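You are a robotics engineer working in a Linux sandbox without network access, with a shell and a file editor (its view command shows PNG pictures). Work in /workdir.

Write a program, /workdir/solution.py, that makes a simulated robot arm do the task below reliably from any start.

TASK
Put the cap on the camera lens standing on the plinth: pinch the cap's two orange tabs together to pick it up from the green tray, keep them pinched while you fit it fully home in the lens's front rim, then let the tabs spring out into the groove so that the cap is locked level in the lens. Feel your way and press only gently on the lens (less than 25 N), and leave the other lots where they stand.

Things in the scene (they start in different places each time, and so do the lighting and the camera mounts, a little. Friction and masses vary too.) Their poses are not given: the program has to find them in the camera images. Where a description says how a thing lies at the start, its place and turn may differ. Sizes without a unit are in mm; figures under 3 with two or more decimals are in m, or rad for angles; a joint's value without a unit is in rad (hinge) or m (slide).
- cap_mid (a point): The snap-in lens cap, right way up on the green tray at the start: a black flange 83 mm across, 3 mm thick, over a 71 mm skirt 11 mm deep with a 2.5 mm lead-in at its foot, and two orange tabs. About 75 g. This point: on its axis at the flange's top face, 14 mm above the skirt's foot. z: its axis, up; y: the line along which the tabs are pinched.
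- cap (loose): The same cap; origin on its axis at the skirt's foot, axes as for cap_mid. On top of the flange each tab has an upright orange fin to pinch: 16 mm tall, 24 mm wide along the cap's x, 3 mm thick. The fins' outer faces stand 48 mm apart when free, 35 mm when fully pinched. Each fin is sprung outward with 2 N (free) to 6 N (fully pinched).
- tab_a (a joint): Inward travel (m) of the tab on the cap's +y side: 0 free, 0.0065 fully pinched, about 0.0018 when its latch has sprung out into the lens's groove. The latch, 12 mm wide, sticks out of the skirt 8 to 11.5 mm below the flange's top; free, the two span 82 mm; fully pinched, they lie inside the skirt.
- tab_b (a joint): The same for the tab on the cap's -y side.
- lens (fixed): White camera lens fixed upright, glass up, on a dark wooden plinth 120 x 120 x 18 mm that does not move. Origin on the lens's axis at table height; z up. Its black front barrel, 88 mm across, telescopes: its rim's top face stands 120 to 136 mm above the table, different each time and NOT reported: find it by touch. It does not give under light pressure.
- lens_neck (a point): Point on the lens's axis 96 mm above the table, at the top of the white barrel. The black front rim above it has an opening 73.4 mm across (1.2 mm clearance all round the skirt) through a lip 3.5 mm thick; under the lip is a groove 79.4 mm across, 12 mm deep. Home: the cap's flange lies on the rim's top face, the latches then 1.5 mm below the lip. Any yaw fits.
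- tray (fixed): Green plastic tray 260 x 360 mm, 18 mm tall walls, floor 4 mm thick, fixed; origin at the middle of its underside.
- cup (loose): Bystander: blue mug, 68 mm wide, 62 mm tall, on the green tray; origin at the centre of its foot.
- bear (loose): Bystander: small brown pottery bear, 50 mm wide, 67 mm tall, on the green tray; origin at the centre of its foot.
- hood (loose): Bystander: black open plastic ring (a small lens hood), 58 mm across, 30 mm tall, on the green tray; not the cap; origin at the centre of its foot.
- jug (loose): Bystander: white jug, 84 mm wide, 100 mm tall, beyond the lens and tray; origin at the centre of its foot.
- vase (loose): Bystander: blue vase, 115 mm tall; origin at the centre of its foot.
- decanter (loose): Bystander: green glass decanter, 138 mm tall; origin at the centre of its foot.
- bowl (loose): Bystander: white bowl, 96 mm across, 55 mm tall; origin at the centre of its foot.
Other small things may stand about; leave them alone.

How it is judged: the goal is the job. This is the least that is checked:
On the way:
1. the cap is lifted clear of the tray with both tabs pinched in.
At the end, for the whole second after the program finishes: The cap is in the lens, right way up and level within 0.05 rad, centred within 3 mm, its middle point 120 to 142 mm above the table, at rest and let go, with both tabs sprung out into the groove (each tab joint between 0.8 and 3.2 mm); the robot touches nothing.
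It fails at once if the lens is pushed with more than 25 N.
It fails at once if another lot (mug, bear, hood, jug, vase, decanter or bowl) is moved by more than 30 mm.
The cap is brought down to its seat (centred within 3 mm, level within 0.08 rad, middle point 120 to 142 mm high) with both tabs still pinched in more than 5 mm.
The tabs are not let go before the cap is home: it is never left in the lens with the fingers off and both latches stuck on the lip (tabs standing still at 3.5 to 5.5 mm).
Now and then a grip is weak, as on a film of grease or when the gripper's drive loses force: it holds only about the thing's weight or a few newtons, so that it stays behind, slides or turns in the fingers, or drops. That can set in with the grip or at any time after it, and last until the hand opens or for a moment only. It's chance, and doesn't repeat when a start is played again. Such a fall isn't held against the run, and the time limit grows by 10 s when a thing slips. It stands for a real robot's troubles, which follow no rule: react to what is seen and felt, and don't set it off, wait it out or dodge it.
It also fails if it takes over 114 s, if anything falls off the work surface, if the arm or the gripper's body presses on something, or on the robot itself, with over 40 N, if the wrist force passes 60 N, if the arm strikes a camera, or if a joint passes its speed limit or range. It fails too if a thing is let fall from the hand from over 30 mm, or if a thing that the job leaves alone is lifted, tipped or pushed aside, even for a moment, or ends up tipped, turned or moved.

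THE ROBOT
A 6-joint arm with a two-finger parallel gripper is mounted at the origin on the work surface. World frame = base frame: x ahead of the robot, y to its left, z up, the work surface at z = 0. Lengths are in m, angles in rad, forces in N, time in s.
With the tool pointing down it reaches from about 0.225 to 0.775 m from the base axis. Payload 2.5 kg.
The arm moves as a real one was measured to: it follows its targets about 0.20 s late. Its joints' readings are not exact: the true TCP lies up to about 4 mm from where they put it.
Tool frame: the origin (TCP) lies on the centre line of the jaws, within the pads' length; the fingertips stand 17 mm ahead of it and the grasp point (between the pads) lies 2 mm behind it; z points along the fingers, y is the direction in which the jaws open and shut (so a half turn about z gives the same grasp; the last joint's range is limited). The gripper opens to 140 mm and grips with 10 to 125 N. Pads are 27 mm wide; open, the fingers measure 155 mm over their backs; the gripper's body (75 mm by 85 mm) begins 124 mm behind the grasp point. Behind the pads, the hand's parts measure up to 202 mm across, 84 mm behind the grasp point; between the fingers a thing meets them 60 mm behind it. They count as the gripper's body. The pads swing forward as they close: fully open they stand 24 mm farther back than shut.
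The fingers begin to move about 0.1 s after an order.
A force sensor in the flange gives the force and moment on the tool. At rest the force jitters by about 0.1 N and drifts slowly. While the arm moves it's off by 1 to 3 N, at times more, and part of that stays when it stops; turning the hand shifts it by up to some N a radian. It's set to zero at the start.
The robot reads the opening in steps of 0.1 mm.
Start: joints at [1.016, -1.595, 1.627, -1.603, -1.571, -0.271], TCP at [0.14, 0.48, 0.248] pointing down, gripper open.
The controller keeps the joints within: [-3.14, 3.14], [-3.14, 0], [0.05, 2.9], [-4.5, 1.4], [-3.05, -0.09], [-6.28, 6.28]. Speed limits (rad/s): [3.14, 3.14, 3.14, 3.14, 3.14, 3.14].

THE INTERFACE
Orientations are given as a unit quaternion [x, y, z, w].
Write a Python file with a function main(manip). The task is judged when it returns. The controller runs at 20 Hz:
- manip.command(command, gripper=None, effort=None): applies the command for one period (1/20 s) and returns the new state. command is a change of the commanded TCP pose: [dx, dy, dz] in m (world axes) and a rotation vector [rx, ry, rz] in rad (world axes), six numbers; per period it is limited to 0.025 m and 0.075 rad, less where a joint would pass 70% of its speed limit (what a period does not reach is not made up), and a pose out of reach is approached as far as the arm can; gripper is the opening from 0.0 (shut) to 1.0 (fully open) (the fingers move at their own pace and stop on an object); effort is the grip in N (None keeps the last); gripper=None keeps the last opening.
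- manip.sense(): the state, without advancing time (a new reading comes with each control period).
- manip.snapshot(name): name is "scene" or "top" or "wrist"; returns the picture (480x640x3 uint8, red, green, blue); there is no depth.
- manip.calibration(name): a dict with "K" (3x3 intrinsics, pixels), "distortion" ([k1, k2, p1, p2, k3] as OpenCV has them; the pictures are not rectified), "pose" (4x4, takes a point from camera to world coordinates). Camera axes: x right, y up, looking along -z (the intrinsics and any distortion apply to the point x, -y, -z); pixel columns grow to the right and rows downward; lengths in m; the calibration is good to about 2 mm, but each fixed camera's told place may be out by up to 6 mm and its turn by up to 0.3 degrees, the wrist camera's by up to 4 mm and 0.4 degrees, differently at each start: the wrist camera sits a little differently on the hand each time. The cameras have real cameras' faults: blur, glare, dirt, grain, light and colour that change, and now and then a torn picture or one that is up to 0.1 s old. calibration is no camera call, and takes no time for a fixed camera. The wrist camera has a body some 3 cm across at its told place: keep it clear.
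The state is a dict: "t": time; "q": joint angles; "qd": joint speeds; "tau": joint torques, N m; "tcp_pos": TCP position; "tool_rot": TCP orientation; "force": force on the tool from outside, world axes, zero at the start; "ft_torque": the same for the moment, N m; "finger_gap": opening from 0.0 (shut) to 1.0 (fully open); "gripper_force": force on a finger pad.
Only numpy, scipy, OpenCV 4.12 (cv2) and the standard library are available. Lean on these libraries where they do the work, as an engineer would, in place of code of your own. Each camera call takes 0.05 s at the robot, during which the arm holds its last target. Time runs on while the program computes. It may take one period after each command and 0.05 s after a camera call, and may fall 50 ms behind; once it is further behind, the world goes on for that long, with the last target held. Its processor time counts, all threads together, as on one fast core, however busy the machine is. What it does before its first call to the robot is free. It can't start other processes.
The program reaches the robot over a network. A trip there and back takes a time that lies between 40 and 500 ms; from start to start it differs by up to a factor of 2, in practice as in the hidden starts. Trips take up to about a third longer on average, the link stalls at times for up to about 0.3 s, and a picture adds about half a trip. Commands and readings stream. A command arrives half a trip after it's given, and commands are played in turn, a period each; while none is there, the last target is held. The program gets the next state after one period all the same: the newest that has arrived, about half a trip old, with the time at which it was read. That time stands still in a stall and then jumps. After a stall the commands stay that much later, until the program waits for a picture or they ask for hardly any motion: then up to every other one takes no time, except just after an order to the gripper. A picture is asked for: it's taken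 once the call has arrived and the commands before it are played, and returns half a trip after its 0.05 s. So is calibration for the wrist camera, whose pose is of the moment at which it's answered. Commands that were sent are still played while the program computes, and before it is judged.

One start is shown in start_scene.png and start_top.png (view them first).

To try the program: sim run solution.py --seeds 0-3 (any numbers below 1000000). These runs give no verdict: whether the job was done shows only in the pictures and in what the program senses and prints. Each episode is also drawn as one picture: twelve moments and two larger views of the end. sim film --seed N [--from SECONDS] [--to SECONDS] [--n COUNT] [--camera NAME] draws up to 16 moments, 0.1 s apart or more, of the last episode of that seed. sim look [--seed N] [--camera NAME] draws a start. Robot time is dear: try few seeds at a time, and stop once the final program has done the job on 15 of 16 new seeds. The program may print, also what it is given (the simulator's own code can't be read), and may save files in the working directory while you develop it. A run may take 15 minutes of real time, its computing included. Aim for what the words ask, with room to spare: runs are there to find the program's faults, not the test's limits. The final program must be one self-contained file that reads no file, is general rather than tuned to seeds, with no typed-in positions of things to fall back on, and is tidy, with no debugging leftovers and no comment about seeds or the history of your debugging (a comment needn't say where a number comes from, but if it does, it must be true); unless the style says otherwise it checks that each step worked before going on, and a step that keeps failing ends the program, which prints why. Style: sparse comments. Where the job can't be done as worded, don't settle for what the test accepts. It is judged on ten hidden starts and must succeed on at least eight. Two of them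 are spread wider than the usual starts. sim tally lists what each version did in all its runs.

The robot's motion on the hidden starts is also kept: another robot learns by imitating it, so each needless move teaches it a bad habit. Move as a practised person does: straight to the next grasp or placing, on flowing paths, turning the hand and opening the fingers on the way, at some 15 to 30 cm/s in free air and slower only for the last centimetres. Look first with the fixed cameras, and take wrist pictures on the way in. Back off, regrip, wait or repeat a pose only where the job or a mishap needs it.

View /workdir/start_scene.png

View /workdir/start_top.png

```bash
cd /workdir; ls -la; sim --help; sim run --help; sim look --help; sim film --help; nproc; python3 -c "import cv2,scipy;print(cv2.__version__,scipy.__version__)"
```

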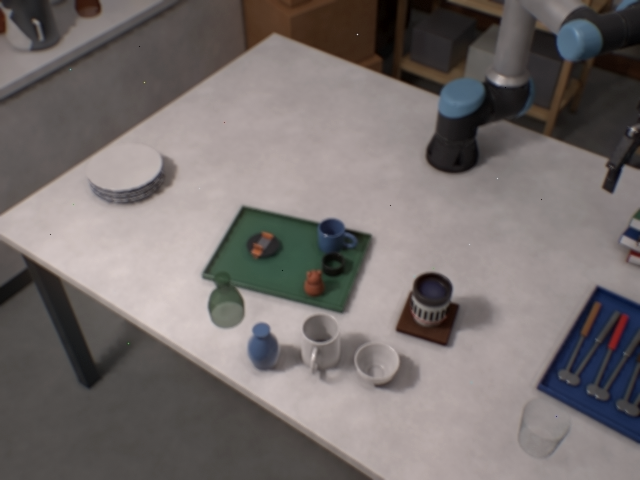

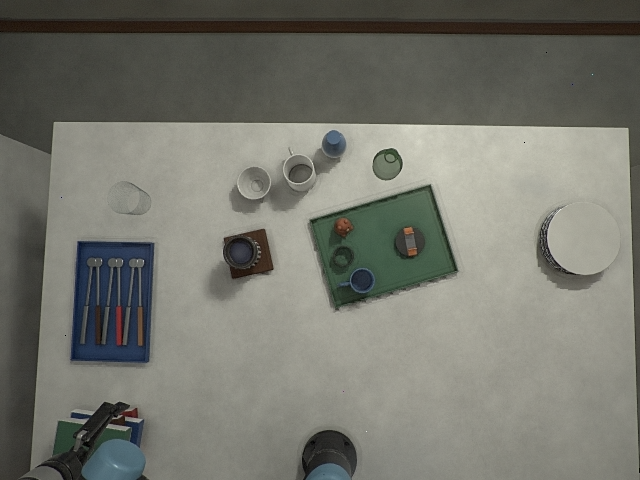

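```text
total 688
drwxr-xr-x  3 agent agent   4096 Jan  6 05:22 .
drwxr-xr-x 23 root  root    4096 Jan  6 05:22 ..
drwxr-xr-x  2 agent agent   4096 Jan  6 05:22 pics
-rw-r--r--  1 agent agent 315529 Jan  1  1970 start_scene.png
-rw-r--r--  1 agent agent 370869 Jan  1  1970 start_top.png
usage: sim [-h] {run,look,film,tally} ...

positional arguments:
  {run,look,film,tally}

options:
  -h, --help            show this help message and exit
usage: sim run [-h] [--seeds SEEDS] [--film] program

positional arguments:
  program

options:
  -h, --help     show this help message and exit
  --seeds SEEDS
  --film
usage: sim look [-h] [--seed SEED] [--camera CAMERA]

options:
  -h, --help       show this help message and exit
  --seed SEED
  --camera CAMERA
usage: sim film [-h] [--seed SEED] [--from START] [--to STOP] [--n N]
                [--camera CAMERA]

options:
  -h, --help       show this help message and exit
  --seed SEED
  --from START
  --to STOP
  --n N
  --camera CAMERA
4
4.12.0 1.16.1
```

```bash
cd /workdir; mkdir -p d; cat > probe.py <<'E'
import numpy as np, cv2, pickle, time
def main(m):
    s=m.sense(); print(s)
    out={}
    for n in ("top","scene","wrist"):
        out[n]=(m.snapshot(n),m.calibration(n)); 
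        print(n,m.sense()['t'],out[n][1])
    out['s']=m.sense()
    pickle.dump(out,open('d/p%d.pkl'%int(time.time()*1000),'wb'))
E
sim run probe.py --seeds 0-1; ls d pics; for s in 2 3 4 5; do sim look --seed $s --camera top; done
```

```text
seed 0: ran (3.32 s)
  peaks (forces smoothed over 0.04 s; joint_speed as a share of its limit): {'wrist_N': 0.05, 'joint_speed': 0.0}
  printed:
    {'t': 0.0, 'q': array([ 1.015692, -1.5945  ,  1.6272  , -1.6035  , -1.5708  , -0.271308]), 'qd': array([ 0.00096052, -0.00069332, -0.00177797, -0.00096625, -0.00108543,
           -0.00027085]), 'tau': array([ 1.93102857e-02, -2.23757946e+01, -2.37174948e+01, -2.67125852e+00,
            4.74117748e-03,  9.35911761e-03]), 'tcp_pos': array([0.14000279, 0.48000795, 0.24819886]), 'tool_rot': array([8.00000665e-01, 5.99999113e-01, 2.37875049e-06, 1.04295925e-06]), 'force': array([0., 0., 0.]), 'ft_torque': array([-7.17702453e-05, -1.00983028e-03,  6.10856838e-04]), 'gripper_force': 0.0, 'finger_gap': 1.0004285714285712}
    top 0.3833 {'K': array([[431.4       ,   0.        , 329.14666667],
           [  0.        , 430.93333333, 240.1       ],
           [  0.        ,   0.        ,   1.        ]]), 'distortion': array([-5.457e-02,  6.415e-02,  2.800e-04, -1.000e-05, -2.073e-02]), 'pose': array([[-0.00735202,  0.9970329 , -0.07662464,  0.51541354],
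           [-0.99997076, -0.00716935,  0.00265888, -0.01399076],
           [ 0.00210164,  0.07664195,  0.99705647,  1.22105145],
           [ 0.        ,  0.        ,  0.        ,  1.        ]])}
    scene 0.975 {'K': array([[707.3,   0. , 329. ],
           [  0. , 707.3, 248.4],
           [  0. ,   0. ,   1. ]]), 'distortion': array([0.0956, 0.    , 0.    , 0.    , 0.    ]), 'pose': array([[-0.57140255, -0.60563461,  0.5538103 ,  1.52806496],
           [ 0.82063296, -0.42806785,  0.37857557,  0.64629726],
           [ 0.00778991,  0.67079403,  0.74160278,  1.3395923 ],
           [ 0.        ,  0.        ,  0.        ,  1.        ]])}
    wrist 1.8417 {'K': array([[422.13333333,   0.        , 316.56666667],
           [  0.        , 422.13333333, 239.63333333],
           [  0.        ,   0.        ,   1.        ]]), 'distortion': array([0.043, 0.   , 0.   , 0.   , 0.   ]), 'pose': array([[ 9.60214432e-01,  2.70417209e-01,  6.97336120e-02,
             1.73797191e-01],
           [-2.79263737e-01,  9.29880473e-01,  2.39445340e-01,
             5.58731824e-01],
           [-9.37834697e-05, -2.49392940e-01,  9.68402371e-01,
             4.53914116e-01],
           [ 0.00000000e+00,  0.00000000e+00,  0.00000000e+00,
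             1.00000000e+00]])}
seed 1: ran (3.38 s)
  peaks (forces smoothed over 0.04 s; joint_speed as a share of its limit): {'wrist_N': 0.05, 'joint_speed': 0.0}
  printed:
    {'t': 0.0, 'q': array([ 1.015704, -1.5945  ,  1.6272  , -1.6035  , -1.5708  , -0.271296]), 'qd': array([-0.00047132,  0.00031603, -0.00147258, -0.00019067,  0.00289895,
            0.00153581]), 'tau': array([ 2.43553815e-02, -2.24063023e+01, -2.37059801e+01, -2.66780349e+00,
            3.04498625e-02,  2.17182223e-02]), 'tcp_pos': array([0.13999703, 0.48000963, 0.24819886]), 'tool_rot': array([8.00000665e-01, 5.99999113e-01, 2.37876300e-06, 1.04293070e-06]), 'force': array([0., 0., 0.]), 'ft_torque': array([0.01170451, 0.00780255, 0.00441039]), 'gripper_force': 0.0, 'finger_gap': 1.0004285714285712}
    top 0.375 {'K': array([[431.4       ,   0.        , 329.14666667],
           [  0.        , 430.93333333, 240.1       ],
           [  0.        ,   0.        ,   1.        ]]), 'distortion': array([-5.457e-02,  6.415e-02,  2.800e-04, -1.000e-05, -2.073e-02]), 'pose': array([[-2.01293565e-02,  9.96056479e-01, -8.64077502e-02,
             4.97907521e-01],
           [-9.99794323e-01, -2.02678517e-02, -7.25729796e-04,
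            -3.41821295e-03],
           [-2.47416733e-03,  8.63753696e-02,  9.96259592e-01,
             1.24211085e+00],
           [ 0.00000000e+00,  0.00000000e+00,  0.00000000e+00,
             1.00000000e+00]])}
    scene 0.9833 {'K': array([[707.3,   0. , 329. ],
           [  0. , 707.3, 248.4],
           [  0. ,   0. ,   1. ]]), 'distortion': array([0.0956, 0.    , 0.    , 0.    , 0.    ]), 'pose': array([[-0.55377561, -0.61309891,  0.56342018,  1.53085838],
           [ 0.83264262, -0.41280223,  0.36918908,  0.6248835 ],
           [ 0.00623168,  0.67357556,  0.7390921 ,  1.30121773],
           [ 0.        ,  0.        ,  0.        ,  1.        ]])}
    wrist 1.8917 {'K': array([[422.13333333,   0.        , 316.56666667],
           [  0.        , 422.13333333, 239.63333333],
           [  0.        ,   0.        ,   1.        ]]), 'distortion': array([0.043, 0.   , 0.   , 0.   , 0.   ]), 'pose': array([[ 9.60214396e-01,  2.70417337e-01,  6.97336250e-02,
             1.73792915e-01],
           [-2.79263864e-01,  9.29880428e-01,  2.39445368e-01,
             5.58733587e-01],
           [-9.37544316e-05, -2.49392971e-01,  9.68402363e-01,
             4.53912690e-01],
           [ 0.00000000e+00,  0.00000000e+00,  0.00000000e+00,
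             1.00000000e+00]])}
2 run
d:
p1799212965381.pkl
p1799212965516.pkl

pics:
picture: /workdir/pics/look_1.png
picture: /workdir/pics/look_2.png
picture: /workdir/pics/look_3.png
picture: /workdir/pics/look_4.png
```

```bash
cd /workdir; cat > v.py <<'E'
import cv2,pickle,glob,numpy as np
L=[cv2.imread(f'pics/look_{i}.png') for i in range(1,5)]
print(L[0].shape)
cv2.imwrite('a.png',np.vstack([np.hstack(L[:2]),np.hstack(L[2:])]))
R=[]
for f in sorted(glob.glob('d/p*.pkl')):
    d=pickle.load(open(f,'rb')); R.append(np.hstack([d[n][0][...,::-1] for n in('top','scene','wrist')]))
cv2.imwrite('b.png',np.vstack(R))
E
python3 v.py
```

View /workdir/a.png

View /workdir/b.png

```text
(480, 640, 3)
```

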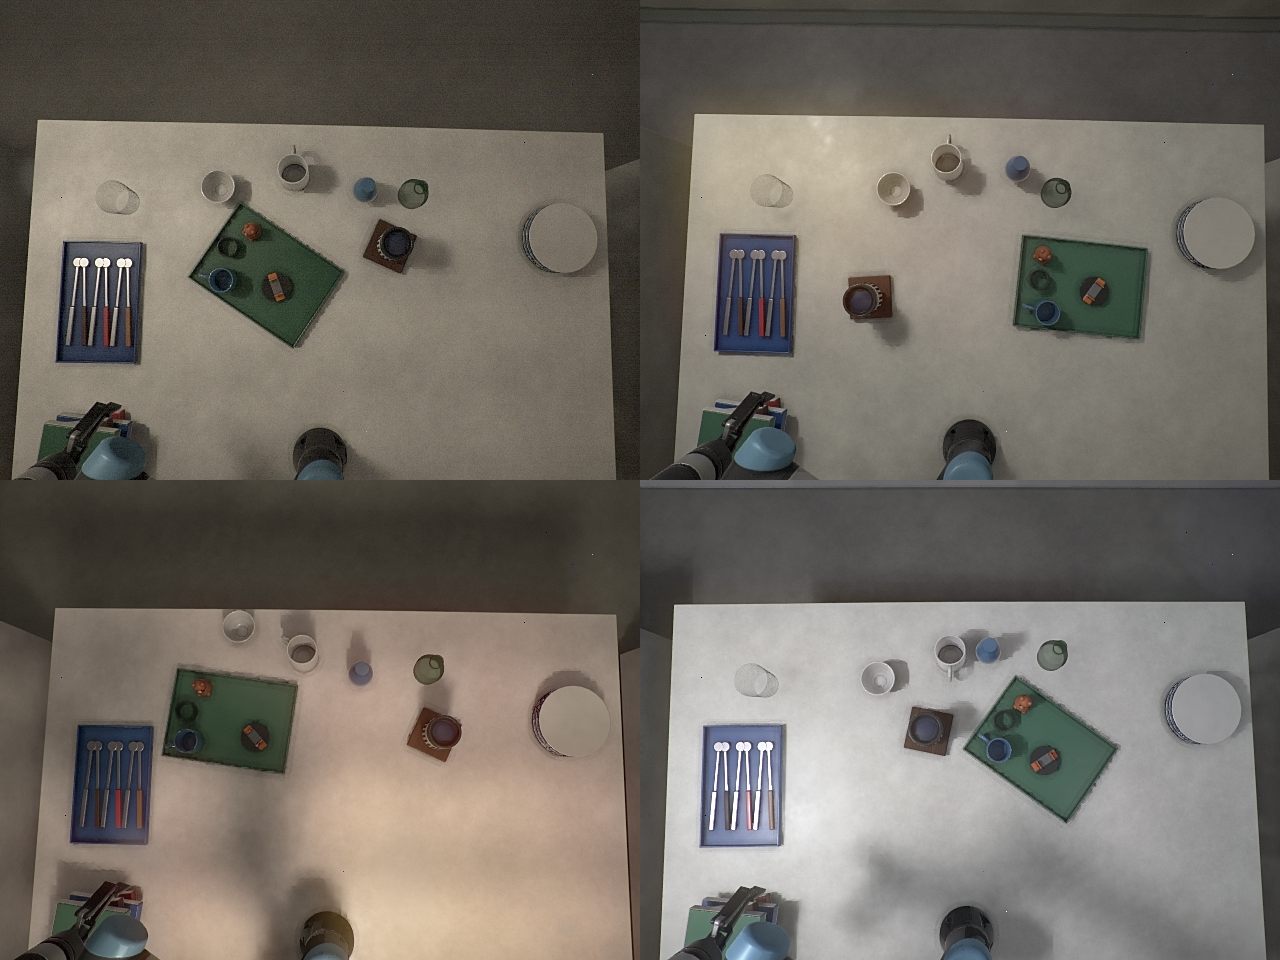

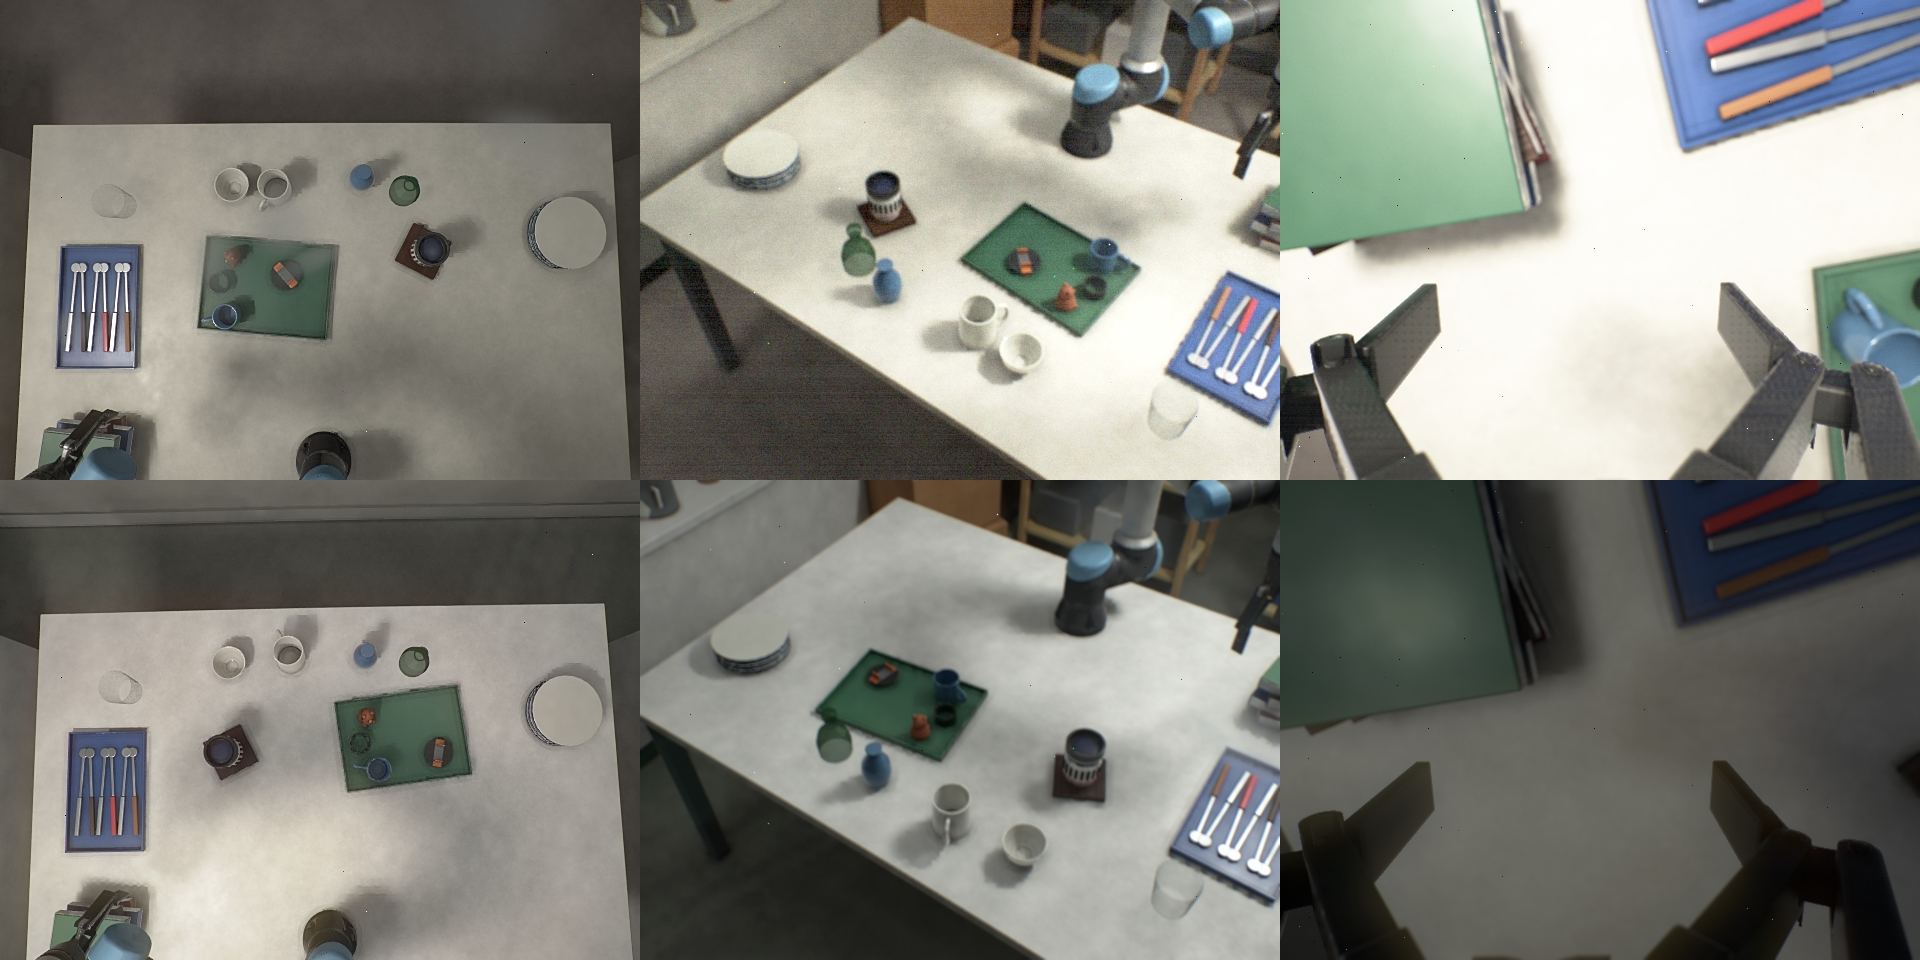

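```bash
cd /workdir; cat > v.py <<'E'
import cv2,pickle,glob,numpy as np
L=[cv2.imread(f'pics/look_{i}.png') for i in range(1,5)]
D=[pickle.load(open(f,'rb')) for f in sorted(glob.glob('d/p*.pkl'))]
L+=[d['top'][0][...,::-1] for d in D]+[d['scene'][0][...,::-1] for d in D]
C=[(277,287),(455,291),(255,257),(404,280),(286,274),(438,272),(382,261),(242,194)]
M=[(393,244),(226,298),(437,254),(288,250),(427,250),(226,272),(245,200),(442,282)]
def cr(i,c): return cv2.resize(np.ascontiguousarray(i[c[1]-40:c[1]+40,c[0]-40:c[0]+40]),None,fx=5,fy=5,interpolation=cv2.INTER_CUBIC)
a=[cr(i,c) for i,c in zip(L,C)]+[cr(i,c) for i,c in zip(L,M)]
cv2.imwrite('a.png',np.vstack([np.hstack(a[k:k+4]) for k in range(0,16,4)]))
E
python3 v.py
```

View /workdir/a.png

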